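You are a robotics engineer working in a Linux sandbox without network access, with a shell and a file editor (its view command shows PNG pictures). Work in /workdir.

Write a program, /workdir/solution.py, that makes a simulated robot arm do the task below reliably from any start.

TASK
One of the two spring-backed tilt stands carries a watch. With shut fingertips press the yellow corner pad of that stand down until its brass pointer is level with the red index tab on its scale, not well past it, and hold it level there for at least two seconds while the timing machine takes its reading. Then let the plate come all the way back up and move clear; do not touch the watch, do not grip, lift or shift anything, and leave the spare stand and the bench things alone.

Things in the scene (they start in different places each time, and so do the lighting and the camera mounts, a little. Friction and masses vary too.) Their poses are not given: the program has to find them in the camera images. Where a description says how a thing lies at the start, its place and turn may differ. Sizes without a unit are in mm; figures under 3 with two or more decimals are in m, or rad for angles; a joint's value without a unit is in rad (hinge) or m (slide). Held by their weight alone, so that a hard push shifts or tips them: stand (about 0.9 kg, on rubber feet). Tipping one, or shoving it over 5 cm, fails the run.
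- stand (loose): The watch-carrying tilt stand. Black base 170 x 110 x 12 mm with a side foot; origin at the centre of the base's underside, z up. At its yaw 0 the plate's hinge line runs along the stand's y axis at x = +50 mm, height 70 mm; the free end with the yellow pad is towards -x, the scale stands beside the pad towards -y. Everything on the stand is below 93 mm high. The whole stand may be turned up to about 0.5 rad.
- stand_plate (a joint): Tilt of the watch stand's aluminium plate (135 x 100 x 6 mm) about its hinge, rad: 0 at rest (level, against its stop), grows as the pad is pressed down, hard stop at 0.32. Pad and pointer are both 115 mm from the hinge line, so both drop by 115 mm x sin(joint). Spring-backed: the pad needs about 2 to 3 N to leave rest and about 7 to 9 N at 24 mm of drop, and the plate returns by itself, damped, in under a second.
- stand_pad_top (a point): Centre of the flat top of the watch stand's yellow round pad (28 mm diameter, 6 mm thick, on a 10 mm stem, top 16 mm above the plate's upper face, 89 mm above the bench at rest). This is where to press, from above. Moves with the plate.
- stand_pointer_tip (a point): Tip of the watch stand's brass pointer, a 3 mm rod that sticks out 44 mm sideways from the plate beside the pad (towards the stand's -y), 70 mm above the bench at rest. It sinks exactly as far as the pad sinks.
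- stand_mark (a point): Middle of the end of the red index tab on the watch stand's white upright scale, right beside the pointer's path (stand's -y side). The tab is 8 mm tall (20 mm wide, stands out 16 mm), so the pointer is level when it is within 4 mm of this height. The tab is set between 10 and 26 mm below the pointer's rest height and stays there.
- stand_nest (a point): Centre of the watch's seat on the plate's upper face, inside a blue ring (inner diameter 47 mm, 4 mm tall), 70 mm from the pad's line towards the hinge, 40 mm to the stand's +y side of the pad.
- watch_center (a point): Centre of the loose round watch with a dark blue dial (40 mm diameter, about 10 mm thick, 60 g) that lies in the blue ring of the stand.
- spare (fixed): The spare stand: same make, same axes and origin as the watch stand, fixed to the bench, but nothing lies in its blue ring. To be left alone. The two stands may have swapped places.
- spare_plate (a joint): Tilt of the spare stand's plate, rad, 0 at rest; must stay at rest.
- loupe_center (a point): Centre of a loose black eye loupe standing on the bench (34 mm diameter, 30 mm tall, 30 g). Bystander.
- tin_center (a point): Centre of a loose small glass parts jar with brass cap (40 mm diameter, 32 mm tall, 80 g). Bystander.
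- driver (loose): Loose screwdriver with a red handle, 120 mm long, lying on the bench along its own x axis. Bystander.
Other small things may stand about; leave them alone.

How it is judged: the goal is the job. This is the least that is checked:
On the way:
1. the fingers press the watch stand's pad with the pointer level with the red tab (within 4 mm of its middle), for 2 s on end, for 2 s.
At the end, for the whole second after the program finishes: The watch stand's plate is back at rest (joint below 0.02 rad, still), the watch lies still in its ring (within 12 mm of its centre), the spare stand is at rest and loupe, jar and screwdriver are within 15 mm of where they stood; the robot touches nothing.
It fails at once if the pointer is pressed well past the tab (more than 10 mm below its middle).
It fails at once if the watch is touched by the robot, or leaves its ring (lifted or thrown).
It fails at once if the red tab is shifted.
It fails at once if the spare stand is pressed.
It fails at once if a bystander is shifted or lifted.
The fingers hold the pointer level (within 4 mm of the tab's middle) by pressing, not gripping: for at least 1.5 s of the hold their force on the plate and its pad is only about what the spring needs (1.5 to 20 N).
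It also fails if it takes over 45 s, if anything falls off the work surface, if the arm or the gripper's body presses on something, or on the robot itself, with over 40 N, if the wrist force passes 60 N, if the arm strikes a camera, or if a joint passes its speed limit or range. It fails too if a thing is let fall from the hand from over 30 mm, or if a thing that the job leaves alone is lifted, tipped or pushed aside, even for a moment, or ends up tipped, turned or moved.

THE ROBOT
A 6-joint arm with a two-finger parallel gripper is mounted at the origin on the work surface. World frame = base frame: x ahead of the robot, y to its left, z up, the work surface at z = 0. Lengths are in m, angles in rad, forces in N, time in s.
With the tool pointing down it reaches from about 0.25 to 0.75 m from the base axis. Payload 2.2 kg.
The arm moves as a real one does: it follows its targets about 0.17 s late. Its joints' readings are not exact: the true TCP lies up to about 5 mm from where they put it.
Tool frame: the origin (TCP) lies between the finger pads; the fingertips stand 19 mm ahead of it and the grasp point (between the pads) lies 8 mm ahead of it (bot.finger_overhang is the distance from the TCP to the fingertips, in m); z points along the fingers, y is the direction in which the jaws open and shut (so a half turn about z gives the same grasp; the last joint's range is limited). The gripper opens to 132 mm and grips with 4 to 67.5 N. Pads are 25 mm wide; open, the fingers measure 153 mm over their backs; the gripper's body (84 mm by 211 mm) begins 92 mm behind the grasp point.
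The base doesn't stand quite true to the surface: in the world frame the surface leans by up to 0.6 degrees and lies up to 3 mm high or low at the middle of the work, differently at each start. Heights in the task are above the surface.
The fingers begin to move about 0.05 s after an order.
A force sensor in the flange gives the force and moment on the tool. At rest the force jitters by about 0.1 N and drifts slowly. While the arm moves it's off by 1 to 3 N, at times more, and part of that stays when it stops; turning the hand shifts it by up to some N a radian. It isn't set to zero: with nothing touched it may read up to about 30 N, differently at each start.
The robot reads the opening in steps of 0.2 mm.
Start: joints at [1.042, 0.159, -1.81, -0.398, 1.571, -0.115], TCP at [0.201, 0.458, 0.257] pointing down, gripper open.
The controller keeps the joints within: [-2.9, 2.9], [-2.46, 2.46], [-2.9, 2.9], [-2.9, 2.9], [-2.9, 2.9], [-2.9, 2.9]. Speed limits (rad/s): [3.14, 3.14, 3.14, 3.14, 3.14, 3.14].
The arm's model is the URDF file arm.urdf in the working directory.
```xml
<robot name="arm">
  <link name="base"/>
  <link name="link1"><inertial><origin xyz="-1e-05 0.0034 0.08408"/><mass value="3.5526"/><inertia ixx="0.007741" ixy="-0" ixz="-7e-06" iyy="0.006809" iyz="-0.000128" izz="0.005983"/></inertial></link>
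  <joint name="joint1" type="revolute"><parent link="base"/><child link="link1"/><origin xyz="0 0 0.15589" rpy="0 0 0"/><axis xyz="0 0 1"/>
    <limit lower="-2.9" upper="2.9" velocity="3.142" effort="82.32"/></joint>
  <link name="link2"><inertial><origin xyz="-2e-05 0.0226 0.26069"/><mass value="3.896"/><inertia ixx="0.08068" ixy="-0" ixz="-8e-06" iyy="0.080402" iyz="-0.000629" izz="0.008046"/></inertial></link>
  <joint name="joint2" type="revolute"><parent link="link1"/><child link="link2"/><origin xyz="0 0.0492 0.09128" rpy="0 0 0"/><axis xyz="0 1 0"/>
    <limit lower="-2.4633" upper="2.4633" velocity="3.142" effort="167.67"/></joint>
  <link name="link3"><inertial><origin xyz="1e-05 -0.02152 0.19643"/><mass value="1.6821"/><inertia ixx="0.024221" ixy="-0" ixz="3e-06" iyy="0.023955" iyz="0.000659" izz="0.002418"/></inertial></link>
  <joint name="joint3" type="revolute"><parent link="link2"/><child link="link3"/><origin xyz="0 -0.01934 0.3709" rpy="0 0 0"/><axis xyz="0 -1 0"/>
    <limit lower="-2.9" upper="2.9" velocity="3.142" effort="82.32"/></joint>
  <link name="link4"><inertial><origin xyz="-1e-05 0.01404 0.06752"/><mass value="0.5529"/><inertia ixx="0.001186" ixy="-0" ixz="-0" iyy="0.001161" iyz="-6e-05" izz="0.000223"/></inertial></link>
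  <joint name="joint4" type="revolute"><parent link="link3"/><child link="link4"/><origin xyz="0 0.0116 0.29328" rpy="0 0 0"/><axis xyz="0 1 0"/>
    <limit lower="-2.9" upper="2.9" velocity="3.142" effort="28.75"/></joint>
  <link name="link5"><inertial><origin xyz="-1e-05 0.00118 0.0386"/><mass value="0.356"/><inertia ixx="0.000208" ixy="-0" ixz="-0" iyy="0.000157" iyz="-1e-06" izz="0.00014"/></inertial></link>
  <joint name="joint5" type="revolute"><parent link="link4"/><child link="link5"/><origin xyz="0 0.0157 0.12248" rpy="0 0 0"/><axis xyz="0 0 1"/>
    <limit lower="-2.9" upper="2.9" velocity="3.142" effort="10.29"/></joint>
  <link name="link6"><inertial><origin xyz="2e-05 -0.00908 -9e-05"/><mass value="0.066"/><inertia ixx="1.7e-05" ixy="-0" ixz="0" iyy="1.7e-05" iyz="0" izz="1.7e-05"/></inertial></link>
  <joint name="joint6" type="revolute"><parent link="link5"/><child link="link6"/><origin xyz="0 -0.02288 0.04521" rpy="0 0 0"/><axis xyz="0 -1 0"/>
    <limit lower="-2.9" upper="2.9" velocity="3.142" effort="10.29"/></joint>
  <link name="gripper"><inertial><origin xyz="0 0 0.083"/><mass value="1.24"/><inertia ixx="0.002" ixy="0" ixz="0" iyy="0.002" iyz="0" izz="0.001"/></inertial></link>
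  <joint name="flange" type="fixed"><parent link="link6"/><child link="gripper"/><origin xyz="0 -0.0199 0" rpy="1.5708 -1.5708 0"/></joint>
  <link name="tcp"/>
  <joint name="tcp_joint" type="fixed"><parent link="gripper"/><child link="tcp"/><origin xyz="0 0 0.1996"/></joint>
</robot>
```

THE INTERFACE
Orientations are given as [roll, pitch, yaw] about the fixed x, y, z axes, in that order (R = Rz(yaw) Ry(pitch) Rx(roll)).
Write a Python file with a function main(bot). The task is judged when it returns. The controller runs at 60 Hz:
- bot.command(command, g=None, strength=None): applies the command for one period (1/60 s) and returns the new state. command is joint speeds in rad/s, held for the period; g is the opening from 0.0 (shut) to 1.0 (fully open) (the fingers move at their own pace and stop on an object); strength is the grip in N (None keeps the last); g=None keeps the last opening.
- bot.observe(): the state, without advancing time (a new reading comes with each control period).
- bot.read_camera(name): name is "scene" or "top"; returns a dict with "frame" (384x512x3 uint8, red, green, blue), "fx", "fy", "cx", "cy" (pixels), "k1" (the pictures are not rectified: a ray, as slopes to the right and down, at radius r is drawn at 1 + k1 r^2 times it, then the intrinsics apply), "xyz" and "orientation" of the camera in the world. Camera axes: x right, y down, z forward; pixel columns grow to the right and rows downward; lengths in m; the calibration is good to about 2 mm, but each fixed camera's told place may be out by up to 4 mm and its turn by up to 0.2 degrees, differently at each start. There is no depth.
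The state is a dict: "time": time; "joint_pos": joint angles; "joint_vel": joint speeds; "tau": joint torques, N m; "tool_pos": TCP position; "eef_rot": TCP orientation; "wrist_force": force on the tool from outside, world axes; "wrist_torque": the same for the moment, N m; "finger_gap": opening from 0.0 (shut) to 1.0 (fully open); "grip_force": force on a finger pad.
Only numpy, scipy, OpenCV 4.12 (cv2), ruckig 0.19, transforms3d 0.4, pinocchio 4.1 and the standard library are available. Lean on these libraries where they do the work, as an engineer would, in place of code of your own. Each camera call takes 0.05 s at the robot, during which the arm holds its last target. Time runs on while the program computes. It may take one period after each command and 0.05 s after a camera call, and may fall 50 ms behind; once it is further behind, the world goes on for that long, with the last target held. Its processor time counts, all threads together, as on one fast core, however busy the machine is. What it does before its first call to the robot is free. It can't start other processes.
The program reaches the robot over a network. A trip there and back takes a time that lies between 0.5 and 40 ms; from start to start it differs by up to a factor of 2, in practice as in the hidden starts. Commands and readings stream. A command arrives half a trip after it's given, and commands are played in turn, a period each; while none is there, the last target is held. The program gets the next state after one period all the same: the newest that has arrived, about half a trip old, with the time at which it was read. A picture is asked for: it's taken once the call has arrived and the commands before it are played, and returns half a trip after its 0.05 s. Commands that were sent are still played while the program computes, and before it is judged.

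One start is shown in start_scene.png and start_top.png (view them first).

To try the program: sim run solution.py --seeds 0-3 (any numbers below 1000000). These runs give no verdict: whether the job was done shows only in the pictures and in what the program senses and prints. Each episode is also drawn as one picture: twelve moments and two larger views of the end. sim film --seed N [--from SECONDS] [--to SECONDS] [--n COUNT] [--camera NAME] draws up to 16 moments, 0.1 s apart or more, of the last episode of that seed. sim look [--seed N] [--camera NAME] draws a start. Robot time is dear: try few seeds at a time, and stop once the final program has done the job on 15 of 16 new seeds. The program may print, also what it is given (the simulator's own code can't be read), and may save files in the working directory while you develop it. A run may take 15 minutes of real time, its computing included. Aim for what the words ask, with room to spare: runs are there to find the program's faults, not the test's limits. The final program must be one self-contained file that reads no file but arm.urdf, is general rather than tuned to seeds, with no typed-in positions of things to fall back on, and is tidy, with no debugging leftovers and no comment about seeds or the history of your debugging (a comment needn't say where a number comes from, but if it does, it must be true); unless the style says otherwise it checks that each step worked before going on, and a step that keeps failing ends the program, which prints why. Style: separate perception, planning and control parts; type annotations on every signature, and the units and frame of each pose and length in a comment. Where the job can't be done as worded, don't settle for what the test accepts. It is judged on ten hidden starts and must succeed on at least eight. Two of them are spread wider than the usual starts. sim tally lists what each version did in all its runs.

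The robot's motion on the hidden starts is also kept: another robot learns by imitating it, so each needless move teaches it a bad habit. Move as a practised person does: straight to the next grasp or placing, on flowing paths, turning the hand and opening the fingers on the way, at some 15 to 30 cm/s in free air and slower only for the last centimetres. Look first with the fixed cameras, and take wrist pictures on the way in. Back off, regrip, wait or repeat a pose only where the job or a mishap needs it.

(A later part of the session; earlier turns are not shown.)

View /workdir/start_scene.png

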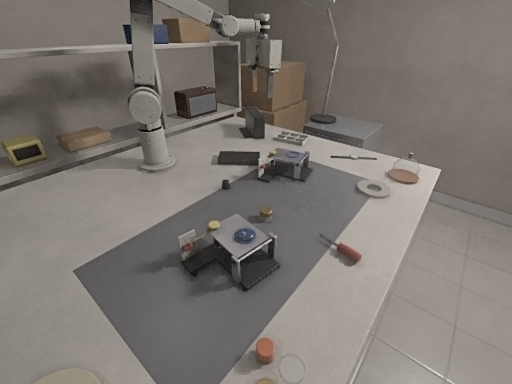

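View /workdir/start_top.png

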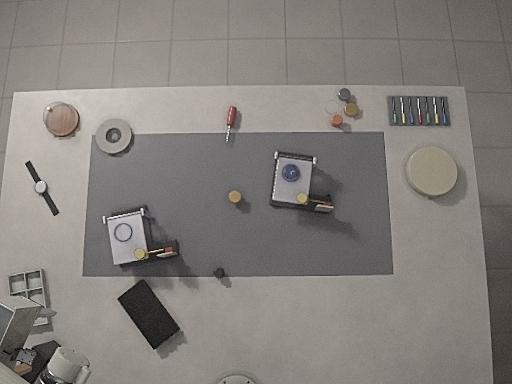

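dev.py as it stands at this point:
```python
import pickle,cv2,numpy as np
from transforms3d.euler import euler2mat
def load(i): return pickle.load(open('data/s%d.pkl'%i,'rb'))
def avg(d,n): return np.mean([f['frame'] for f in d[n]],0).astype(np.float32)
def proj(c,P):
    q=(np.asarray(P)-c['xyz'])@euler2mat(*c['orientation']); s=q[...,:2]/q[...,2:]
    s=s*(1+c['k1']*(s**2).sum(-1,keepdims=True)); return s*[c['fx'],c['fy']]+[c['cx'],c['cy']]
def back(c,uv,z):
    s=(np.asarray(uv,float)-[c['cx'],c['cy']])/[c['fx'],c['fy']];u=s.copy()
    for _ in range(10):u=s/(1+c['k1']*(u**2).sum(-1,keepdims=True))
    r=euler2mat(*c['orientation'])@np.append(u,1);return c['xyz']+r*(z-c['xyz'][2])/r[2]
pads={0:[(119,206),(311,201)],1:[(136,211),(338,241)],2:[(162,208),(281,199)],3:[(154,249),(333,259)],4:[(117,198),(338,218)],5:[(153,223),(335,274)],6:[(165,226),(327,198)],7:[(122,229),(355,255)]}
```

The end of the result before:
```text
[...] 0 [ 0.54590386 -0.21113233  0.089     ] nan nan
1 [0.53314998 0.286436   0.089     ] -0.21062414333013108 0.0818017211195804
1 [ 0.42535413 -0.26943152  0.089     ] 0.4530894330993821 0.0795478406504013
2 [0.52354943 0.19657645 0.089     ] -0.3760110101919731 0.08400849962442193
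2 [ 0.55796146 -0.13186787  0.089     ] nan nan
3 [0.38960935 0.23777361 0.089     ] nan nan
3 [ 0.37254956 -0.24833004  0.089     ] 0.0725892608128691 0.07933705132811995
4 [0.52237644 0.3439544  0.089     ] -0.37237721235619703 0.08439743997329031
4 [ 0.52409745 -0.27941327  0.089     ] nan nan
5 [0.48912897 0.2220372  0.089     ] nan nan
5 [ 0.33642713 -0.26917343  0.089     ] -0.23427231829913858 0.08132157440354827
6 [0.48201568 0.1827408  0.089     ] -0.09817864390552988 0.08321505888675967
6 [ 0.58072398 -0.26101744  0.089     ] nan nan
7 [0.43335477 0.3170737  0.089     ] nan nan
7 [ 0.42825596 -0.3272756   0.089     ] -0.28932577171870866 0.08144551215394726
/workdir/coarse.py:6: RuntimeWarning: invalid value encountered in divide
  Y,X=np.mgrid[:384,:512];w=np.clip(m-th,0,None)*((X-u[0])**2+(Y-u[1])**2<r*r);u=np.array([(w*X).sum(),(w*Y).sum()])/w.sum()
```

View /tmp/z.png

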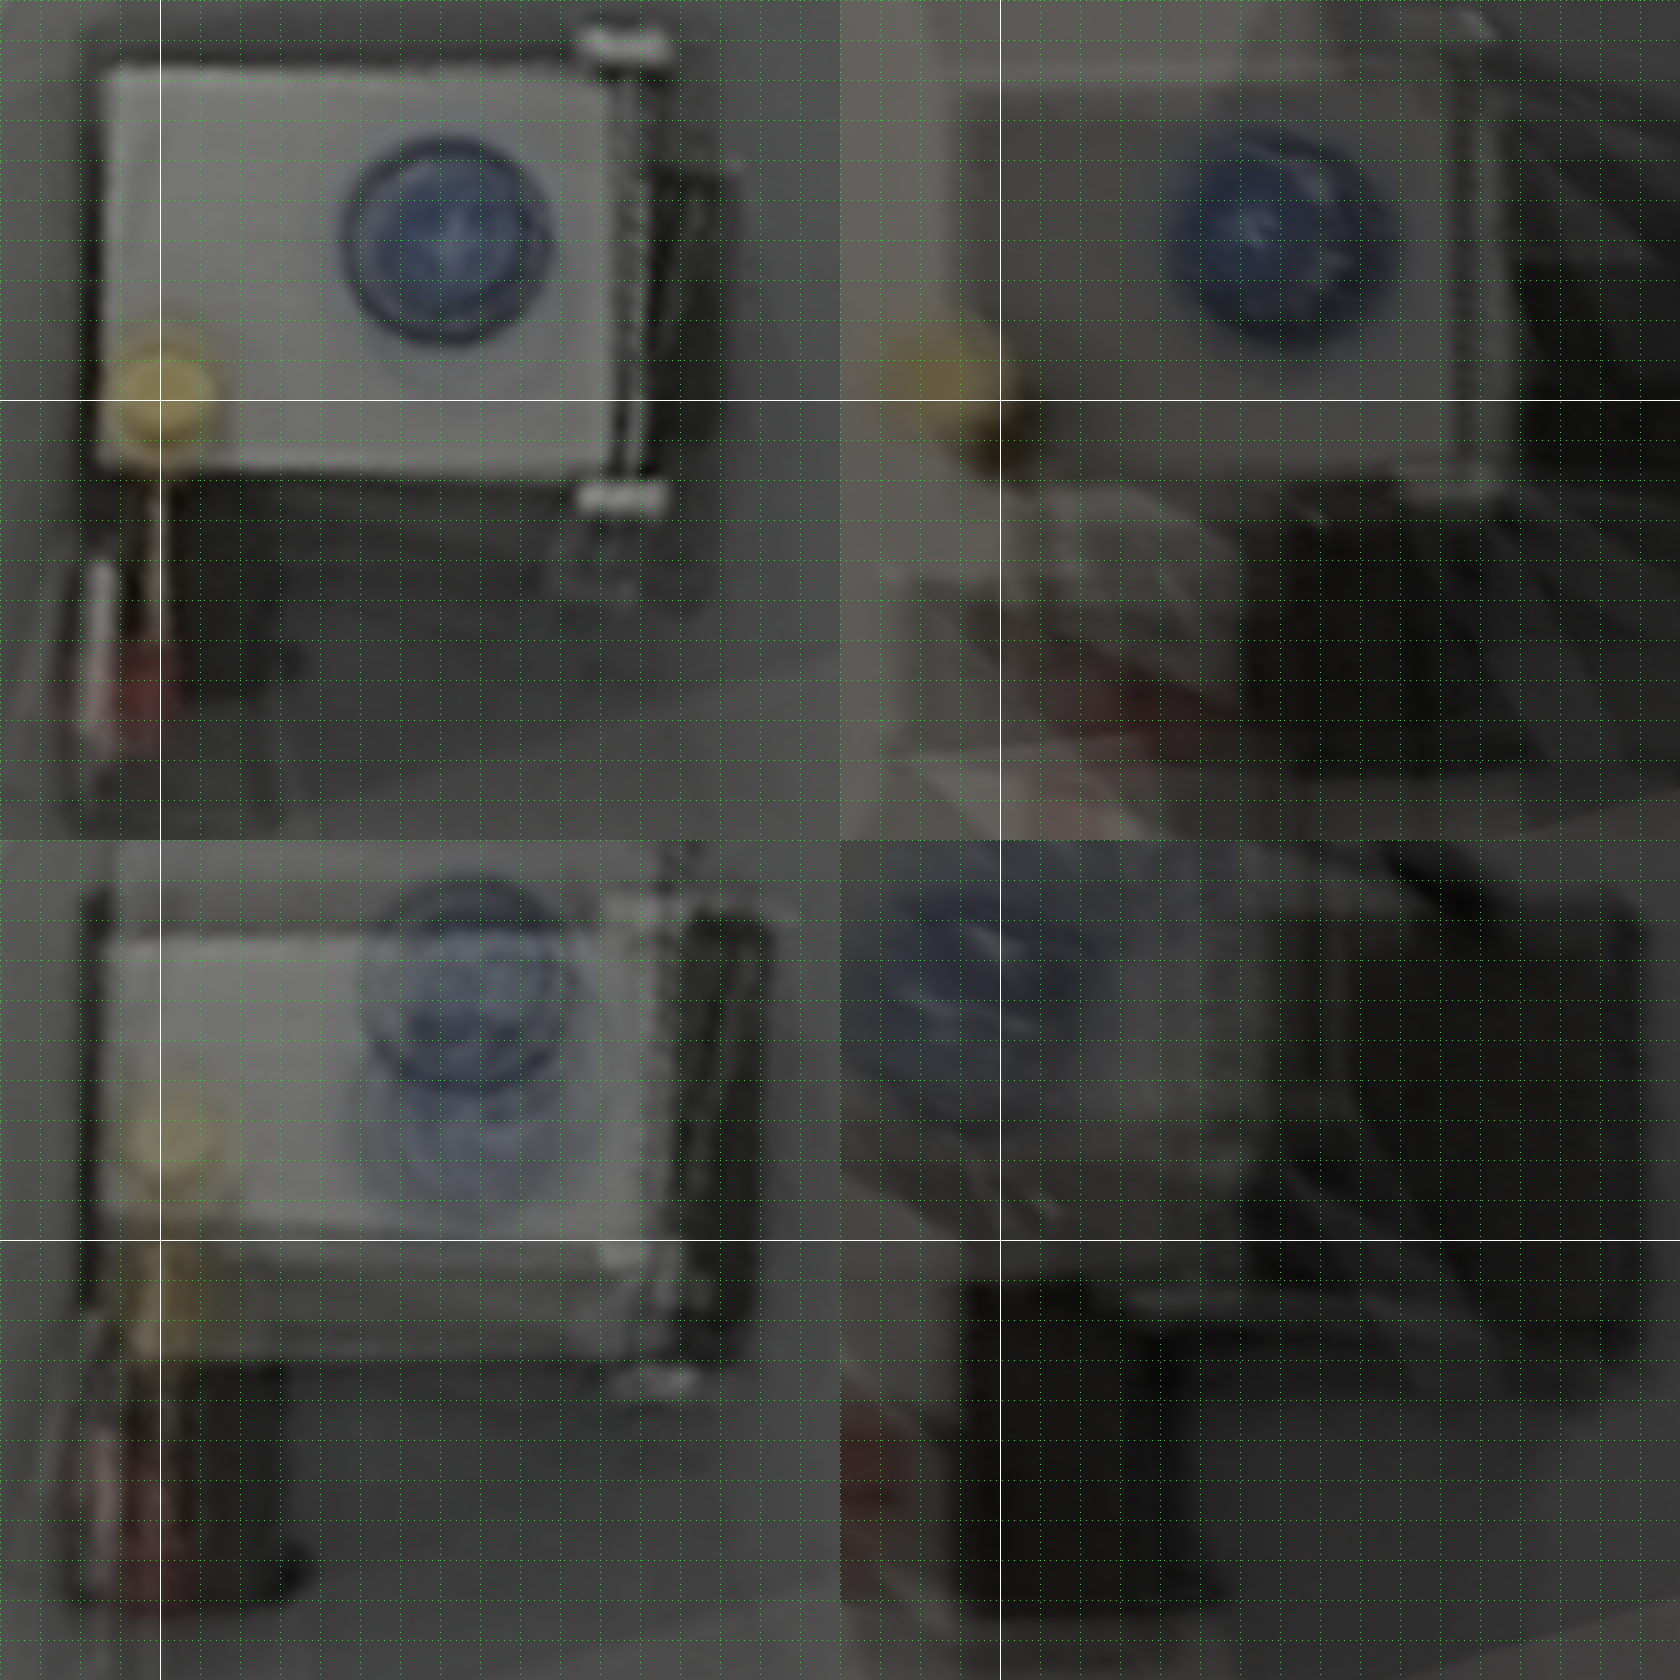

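```bash
cd /workdir; python -c "
from dev import *
T=[]
for i,side in [(0,0),(2,0),(6,0),(1,0),(1,1)]:
    d=load(i);P=back(d['top'][0],pads[i][side],.089)
    u=proj(d['scene'][0],P).astype(int)
    r=[]
    for im in (d['scene'][0]['frame'].astype(np.float32),avg(d,'scene')):
      im=im[u[1]-8:u[1]+40,u[0]-32:u[0]+16]
      y=cv2.cvtColor(im,cv2.COLOR_RGB2YCrCb)
      r+=[y[...,0],(y[...,1])*5+100,y[...,2]*5+128][:3 if len(r)==0 else 2]
    T.append(np.hstack(r))
cv2.imwrite('/tmp/z.png',cv2.resize(np.vstack(T).clip(0,255).astype(np.uint8),None,fx=7,fy=7,interpolation=cv2.INTER_NEAREST))
d=load(0);f=d['scene'][0]['frame'].astype(np.float32);g=d['scene'][1]['frame'].astype(np.float32)
e=cv2.cvtColor(f,cv2.COLOR_RGB2YCrCb)-cv2.cvtColor(g,cv2.COLOR_RGB2YCrCb)
np.set_printoptions(precision=2,suppress=True,linewidth=200)
for c in range(3):
  x=e[...,c];print(x.std(),[round(float((x[:,k:]*x[:,:512-k]).mean()/x.var()),2) for k in range(5)], np.abs(np.diff(x,axis=1))[:,:496].reshape(384,-1,16).mean((0,1)))
print(f[240:270,120,1],f[200:225,137,1])
"
```

View /tmp/z.png

```text
2.1313696 [1.0, -0.01, -0.02, -0.01, -0.0] [2.37 2.37 2.37 2.38 2.39 2.39 2.37 2.38 2.35 2.37 2.36 2.34 2.36 2.39 2.38 2.33]
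0.2842725 [1.0, 0.06, 0.04, 0.04, 0.02] [0.28 0.28 0.28 0.28 0.28 0.28 0.28 0.28 0.28 0.28 0.28 0.28 0.28 0.28 0.28 0.28]
0.26776344 [1.0, 0.06, 0.05, 0.04, 0.02] [0.28 0.27 0.27 0.28 0.27 0.27 0.27 0.27 0.27 0.28 0.28 0.27 0.27 0.28 0.28 0.28]
[87. 86. 87. 87. 89. 88. 86. 88. 87. 88. 86. 87. 87. 84. 88. 89. 86. 86. 88. 85. 84. 87. 86. 83. 84. 87. 83. 85. 85. 83.] [129. 129. 128. 131. 131. 130. 130. 130. 131. 131. 134. 137. 136. 136. 137. 136. 137. 137. 138. 138. 141. 143. 140. 119.  88.]
```

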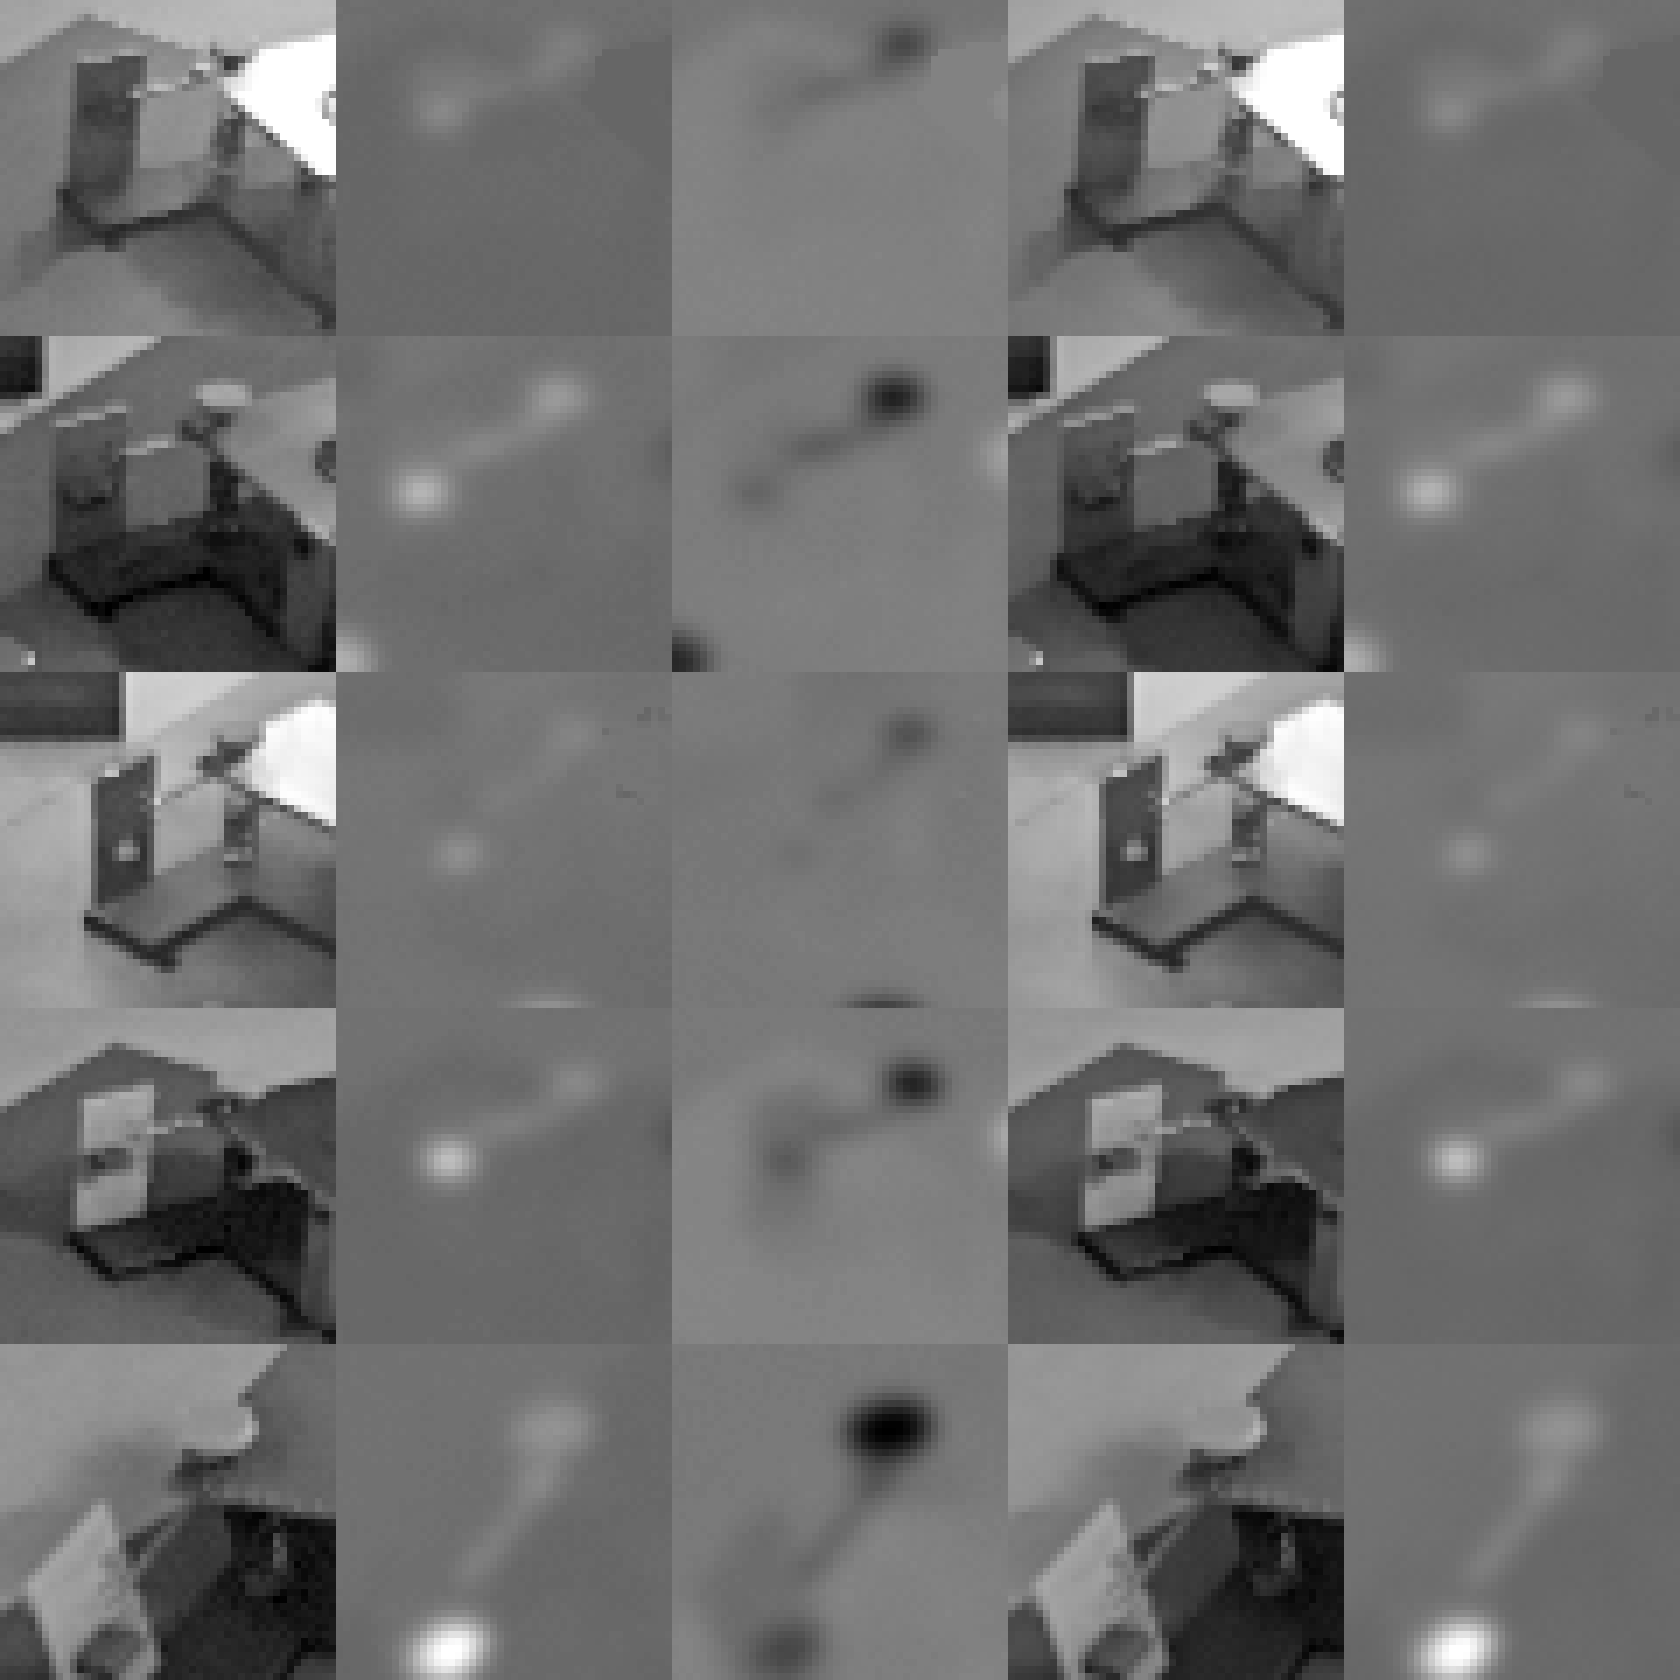

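```bash
cd /workdir; cat > fit.py <<'E'
from dev import *
import time,functools
cv2.setNumThreads(1)
G0=dict(pady=-35,px0=-80,px1=48,hx1=55,postx0=40,postx1=60,posty0=52,posty1=60,postz=80,sx0=-83,sx1=-79,sy0=-122,sy1=-76,sz=88,
 tx1=-62,ty=-107,fx0=-85,fx1=-35,fy=-125,bz0=0,bz1=12,ptip=-95,ringr=26,stx0=-80,stx1=-68,sty0=-30,sty1=-18,sigl=.45,sigc=2.0,padr=14,padz=89,plz=73,ptx=-65)
def box(x0,x1,y0,y1,z0,z1): return np.array([[x0,y0],[x1,y0],[x1,y1],[x0,y1]],float),z0,z1
A=np.linspace(0,2*np.pi,20,endpoint=False);CIRC=np.c_[np.cos(A),np.sin(A)]
def disc(x,y,r,z0,z1): return CIRC*r+[x,y],z0,z1
def solids(g,depth,behind):
    class g_: pass
    g_.__dict__; o=g_();o.__dict__.update(g);g=o
    S=[('base',box(-85,85,-55,55,g.bz0,g.bz1)),('foot',box(g.fx0,g.fx1,g.fy,-55,g.bz0,g.bz1)),
     ('stop',box(g.stx0,g.stx1,g.sty0,g.sty1,12,67)),('spring',disc(-65,g.pady,8,12,67)),
     ('post1',box(g.postx0,g.postx1,g.posty0,g.posty1,12,g.postz))]
    sc=[('scale',box(g.sx0,g.sx1,g.sy0,g.sy1,12,g.sz))]
    t=[('tab',box(g.tx1-16,g.tx1,g.ty-10,g.ty+10,66-depth,74-depth)),('pointer',box(g.ptx-1.3,g.ptx+1.3,g.ptip,-50,68.7,71.3))]
    S+=t+sc if behind else sc+t
    S+=[('plate',box(g.px0,g.px1,-50,50,g.plz-6,g.plz)),('hinge',box(g.px1,g.hx1,-50,50,67,73)),('ring',disc(5,g.pady+40,g.ringr,73,77)),('seat',disc(5,g.pady+40,23.5,76.9,77)),
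     ('stem',disc(-65,g.pady,5,73,83)),('pad',disc(-65,g.pady,g.padr,g.padz-6,g.padz)),('post0',box(g.postx0,g.postx1,-g.posty1,-g.posty0,12,g.postz))]
    return S
NAMES=['base','foot','stop','spring','post1','scale','tab','pointer','plate','hinge','ring','seat','stem','pad','post0']
K=1+3*len(NAMES)
def lab(n): return 1+3*NAMES.index(n)
class View:
    def __init__(s,c,im,p,ss=6):
        s.c=c;s.R=euler2mat(*c['orientation']);s.ss=ss
        V=np.vstack([np.c_[o,np.full(len(o),z)] for _,(o,a,b) in solids(G0,18,0) for z in(a,b)])
        u=proj(c,V/1e3@euler2mat(p[3],p[4],p[5]).T+p[:3]/1e3)
        s.lo=np.maximum(u.min(0)-8,0).astype(int);s.hi=np.minimum(u.max(0)+9,[512,384]).astype(int)
        s.rgb=im[s.lo[1]:s.hi[1],s.lo[0]:s.hi[0]];s.im=cv2.cvtColor(s.rgb,cv2.COLOR_RGB2YCrCb);s.H,s.W=s.im.shape[:2]
        s.idx=np.kron(np.arange(s.H*s.W).reshape(s.H,s.W)*K,np.ones((ss,ss),int)).ravel()
    def labels(s,p,g):
        R=euler2mat(p[3],p[4],p[5]);eye=(s.c['xyz']*1e3-p[:3])@R
        S=solids(g,p[6],eye[0]<g['sx1'])
        V=np.vstack([np.c_[o,np.full(len(o),z)] for _,(o,a,b) in S for z in(a,b)])
        u=proj(s.c,(V@R.T+p[:3])/1e3);u=np.rint(((u-s.lo+.5)*s.ss-.5)*16).astype(np.int32)
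        L=np.zeros((s.H*s.ss,s.W*s.ss),np.uint8);k=0
        for n,(o,a,b) in S:
            m=len(o);v=u[k:k+2*m];k+=2*m;l=lab(n)
            cv2.fillConvexPoly(L,cv2.convexHull(v),l+1,shift=4)
            if m==4 and n not in('pointer',):
                f=[1,2,6,5] if eye[0]>o[1,0] else [0,3,7,4] if eye[0]<o[0,0] else None
                if f: cv2.fillConvexPoly(L,v[f],l+2,shift=4)
            cv2.fillConvexPoly(L,v[m:],l+(n=='pointer'),shift=4)
        return L
    def cover(s,L): return (np.bincount(s.idx+L.ravel(),minlength=s.H*s.W*K).astype(np.float32)/s.ss**2).reshape(s.H,s.W,K)
    def paint(s,L,col):
        t=np.zeros((256,3),np.float32);t[:K]=col
        return [cv2.resize(cv2.LUT(L,t[:,c].copy()),(s.W,s.H),interpolation=cv2.INTER_AREA) for c in range(3)]
def gb(a,s): return cv2.GaussianBlur(a,(0,0),s)
def hp(a,c,sm): return (gb(a,sm) if sm else a)-gb(a,max(1.6,2.5*sm)) if c==0 else a-gb(a,3)
def filt(a,c,g,sm): return hp(gb(a,g['sigc'] if c else g['sigl']),c,sm)
STEP=np.array([.7,.7,.7,.008,.008,.008,.7])
def normal(v,p,g,sm,gk=(),chan=(1,1,1),full=False):
    L=v.labels(p,g);C=v.cover(L);col=np.zeros((K,3));parts=[]
    near=cv2.dilate((C[...,0]<.99).astype(np.uint8),np.ones((5,5)))*np.clip(1-3*gb(C[...,lab('seat')],.7),0,1)
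    m=near.ravel()>0
    for c in range(3):
        if c<2: A=filt(C,c,g,sm).reshape(-1,K)[m].astype(float)
        y=hp(v.im[...,c].copy(),c,sm).ravel()[m];w0=near.ravel()[m];w=w0
        Rg=np.eye(K)*1e-4
        if c:
            for n in NAMES:
              for a,b in((0,1),(0,2),(1,2)):
                e=np.zeros(K);e[lab(n)+a]=1;e[lab(n)+b]=-1;Rg+=np.outer(e,e)*(1 if n=='tab' else .01)
        sig=(3.,.35,.35)[c]
        for it in range(3):
            M=(A*w[:,None]).T@A+Rg;x=np.linalg.solve(M,A.T@(w*y));r=y-A@x
            rr=np.zeros(v.H*v.W,np.float32);rr[m]=r**2;e=gb(rr.reshape(v.H,v.W),1.).ravel()[m]
            if it<2:w=w0/(1+e/sig**2)
        col[:,c]=x;parts.append((A,w,r,M,sig*(1,4,4)[c]))
    def img(p,g): return [filt(a,c,g,sm).ravel()[m] for c,a in enumerate(v.paint(v.labels(p,g),col))]
    J=[]
    for k in range(7):
        e=np.zeros(7);e[k]=STEP[k];J.append((np.array(img(p+e,g))-img(p-e,g))/(2*STEP[k]))
    for k in gk:
        h=.05 if k[:3]=='sig' else .7
        J.append((np.array(img(p,{**g,k:g[k]+h}))-img(p,{**g,k:g[k]-h}))/(2*h))
    J=np.array(J,float);H=0;b=0;cost=[]
    for c,(A,w,r,M,sig) in enumerate(parts):
        j=J[:,c].T;B=A.T@(j*w[:,None])
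        H=H+chan[c]*((j*w[:,None]).T@j-B.T@np.linalg.solve(M,B))/sig**2/4;b=b+chan[c]*j.T@(w*r)/sig**2/4;cost.append(np.sqrt((r**2).mean()))
    if full: return H,b,cost,col,L
    return H,b
# state: x y z roll pitch yaw depth, off_top(3), off_scene(3)
def system(vs,st,g,sm,gk=(),chan=(1,1,1)):
    n=13+len(gk);H=np.zeros((n,n));b=np.zeros(n)
    for i,v in enumerate(vs):
        T=np.zeros((7+len(gk),n));T[:7,:7]=np.eye(7);T[:3,7+3*i:10+3*i]=np.eye(3);T[7:,13:]=np.eye(len(gk))
        h,bb=normal(v,T[:7,:13]@st,g,sm,gk,chan);H+=T.T@h@T;b+=T.T@bb
    ps=np.array([1e3,1e3,3,.005,.005,10,20]+[3]*6);mu=np.zeros(13);mu[:2]=st[:2];mu[5]=st[5];mu[6]=18
    H[:13,:13]+=np.diag(ps**-2.);b[:13]+=(mu-st)*ps**-2.
    return H,b
def fit(vs,st,g,sched=(1.6,1.6,1.2,1.2,.8,.8,.6,.6,.6),chan=(1,1,1)):
    for sm in sched:
        H,b=system(vs,st,g,sm,chan=chan);st=st+np.linalg.solve(H,b)
    return st,np.sqrt(np.diag(np.linalg.inv(H)))
def detect(c,im):
    X,Y=np.meshgrid(np.arange(.15,.85,.003),np.arange(-.55,.55,.003),indexing='ij')
    ycc=cv2.cvtColor(im,cv2.COLOR_RGB2YCrCb)
    w=cv2.remap(ycc,proj(c,np.stack([X,Y,X*0+.08],-1)).astype(np.float32),None,cv2.INTER_LINEAR,borderMode=cv2.BORDER_REPLICATE)
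    ch=w-cv2.medianBlur(w.clip(0,255).astype(np.uint8),41)*0-gb(w,14)
    yel=-ch[...,2];red=cv2.dilate(ch[...,1]+.5*ch[...,2],np.ones((5,5)))
    r=np.hypot(*np.mgrid[-11:12,-11:12])*3;k=(abs(r-23)<4).astype(np.float32);blue=cv2.filter2D(ch[...,2],-1,k/k.sum())
    best=np.zeros(X.shape);by=best.copy()
    for yaw in np.arange(-1,1.01,.04):
        R=np.array([[np.cos(yaw),-np.sin(yaw)],[np.sin(yaw),np.cos(yaw)]])
        def sh(a,o): d=R@o/3;return cv2.warpAffine(a,np.array([[1,0,-d[1]],[0,1,-d[0]]]),a.shape[::-1]).clip(0)
        s=yel.clip(0)*sh(blue,[70,40])*sh(red,[-5,-72]);by[s>best]=yaw;best=np.maximum(best,s)
    out=[]
    for _ in range(3):
        i=np.unravel_index(best.argmax(),X.shape);out.append((X[i],Y[i],by[i],best[i]**(1/3)));best[np.hypot(X-X[i],Y-Y[i])<.12]=0
    return out
def init(d,o,g):
    st=np.zeros(13);st[:2]=np.array(o[:2])*1e3-euler2mat(0,0,o[2])[:2,:2]@[-65,g['pady']];st[5]=o[2];st[6]=18;return st
def views(d,st): return [View(d[n][0],avg(d,n),st) for n in('top','scene')]
def show(v,p,g,size=440):
    L=v.labels(p,g);im=cv2.resize(v.rgb*1.3,L.shape[::-1],interpolation=cv2.INTER_CUBIC)
    e=(L!=np.roll(L,1,0))|(L!=np.roll(L,1,1));im[e]=im[e]*.5+[0,127,0];n=max(L.shape)
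    im=np.pad(im,((0,n-L.shape[0]),(0,n-L.shape[1]),(0,0)));return cv2.resize(im,(size,size),interpolation=cv2.INTER_AREA).clip(0,255).astype(np.uint8)[...,::-1]
def pv(st,i): p=st[:7].copy();p[:3]+=st[7+3*i:10+3*i];return p
def job(a):
    i,j,g=a;d=load(i);o=detect(d['top'][0],avg(d,'top'));st=init(d,o[j],g);vs=views(d,st);s2,sd=fit(vs,st,g)
    print(i,j,np.round([k[3] for k in o],1),st[[0,1,5]],s2,sd[6]);return s2
np.set_printoptions(precision=2,suppress=True,linewidth=200)
def sheet(ST,g,keys):
    for cam in(0,1):
        T=[show(views(load(i),ST[i,j])[cam],pv(ST[i,j],cam),g) for i,j in keys]
        cv2.imwrite('/tmp/c%d.png'%cam,np.vstack([np.hstack(T[k:k+4]) for k in range(0,len(T),4)]))
if __name__=='__main__':
    from multiprocessing import Pool
    keys=[(i,j) for i in range(8) for j in(0,1)]
    ST=dict(zip(keys,Pool(4).map(job,[(i,j,G0) for i,j in keys])));pickle.dump((ST,G0),open('data/fit.pk','wb'));sheet(ST,G0,keys)
E
export OMP_NUM_THREADS=1 OPENBLAS_NUM_THREADS=1; time python fit.py
```

View /tmp/c1.png

```text
0 1 [15.  12.8  3.2] [ 606.34 -168.47    0.12] [ 604.19 -171.89    1.28    0.01    0.01    0.09   21.65    3.85    0.13    0.41   -3.85   -0.13    0.88] 0.6680754538166145
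2 1 [14.  11.7  3.2] [ 630.71 -120.22   -0.32] [ 627.16 -121.34   -3.29   -0.     -0.     -0.35   17.48    5.31   -3.5     0.76   -5.31    3.5    -4.05] 0.7691769142674256
4 0 [14.5  8.1  3.6] [595.72 344.98  -0.44] [594.68 347.39   2.34  -0.01   0.01  -0.42  23.44  -0.08  -0.92  -0.68   0.08   0.92   3.01] 0.8242920891941604
6 0 [12.3  9.9  3.2] [551.72 208.97  -0.12] [550.59 208.55  -0.05  -0.01   0.    -0.12  27.9    0.06  -1.72  -2.7   -0.06   1.72   2.65] 1.1025626543848626
1 1 [16.7 15.5  3.9] [607.72 290.98  -0.44] [606.   288.18  -2.73  -0.02   0.01  -0.45  16.21   0.14   0.05   1.42  -0.14  -0.05  -4.14] 0.6308119898809513
3 0 [13.5 11.7  3. ] [ 430.59 -202.09    0.16] [ 431.32 -207.86   -4.17   -0.01   -0.01    0.08   19.61    4.47   -2.81    4.06   -4.47    2.81   -8.22] 0.8009566129480629
5 1 [14.  12.2  3. ] [559.66 242.39  -0.2 ] [560.09 240.54  -1.2   -0.01   0.01  -0.22  25.41   0.65  -0.32  -2.08  -0.65   0.32   0.88] 0.7352967654517764
7 1 [15.3 13.8  3.9] [487.8  368.6    0.28] [490.27 369.01   0.43  -0.    -0.01   0.25  19.03  -0.11  -0.86  -2.89   0.11   0.86   3.32] 0.5738483392001501
0 0 [15.  12.8  3.2] [610.82 315.03  -0.48] [607.19 315.01   4.49   0.     0.01  -0.49  11.66   2.55  -0.93   0.44  -2.55   0.93   4.04] 1.8359763782113354
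2 0 [14.  11.7  3.2] [595.5  203.92  -0.4 ] [592.8  203.69  -0.08  -0.     0.    -0.41  22.13   3.81  -2.98   1.47  -3.81   2.98  -1.55] 0.8081673175625569
4 1 [14.5  8.1  3.6] [ 598.04 -290.74   -0.64] [ 595.69 -292.     -1.17   -0.01    0.01   -0.64   25.01    1.16   -2.22   -3.16   -1.16    2.22    1.99] 1.0580786484516256
6 1 [12.3  9.9  3.2] [ 636.82 -212.55    0.24] [ 636.97 -212.45   -0.58    0.      0.01    0.22   22.88    0.9    -2.14    0.7    -0.9     2.14   -1.28] 0.7583694383254495
1 0 [16.7 15.5  3.9] [ 469.9  -208.65    0.44] [ 468.2  -213.64   -1.83   -0.01   -0.      0.45   19.79    1.63    1.94    2.18   -1.63   -1.94   -4.01] 1.4148630112220437
3 1 [13.5 11.7  3. ] [463.5  245.92  -0.4 ] [462.29 244.36  -1.6   -0.01   0.    -0.39  23.22   0.68  -1.21   1.66  -0.68   1.21  -3.26] 0.6942594711739463
5 0 [14.  12.2  3. ] [ 405.75 -243.8    -0.16] [ 406.48 -250.51    0.04    0.      0.     -0.21   25.42    0.09    0.83    2.82   -0.09   -0.83   -2.78] 1.054790752600358
7 0 [15.3 13.8  3.9] [ 499.66 -306.61   -0.2 ] [ 501.62 -312.18    1.43    0.     -0.02   -0.27   18.07    0.46   -0.22    2.49   -0.46    0.22   -1.06] 0.5775334969045298

real	0m12.093s
user	0m36.739s
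sys	0m1.109s
```

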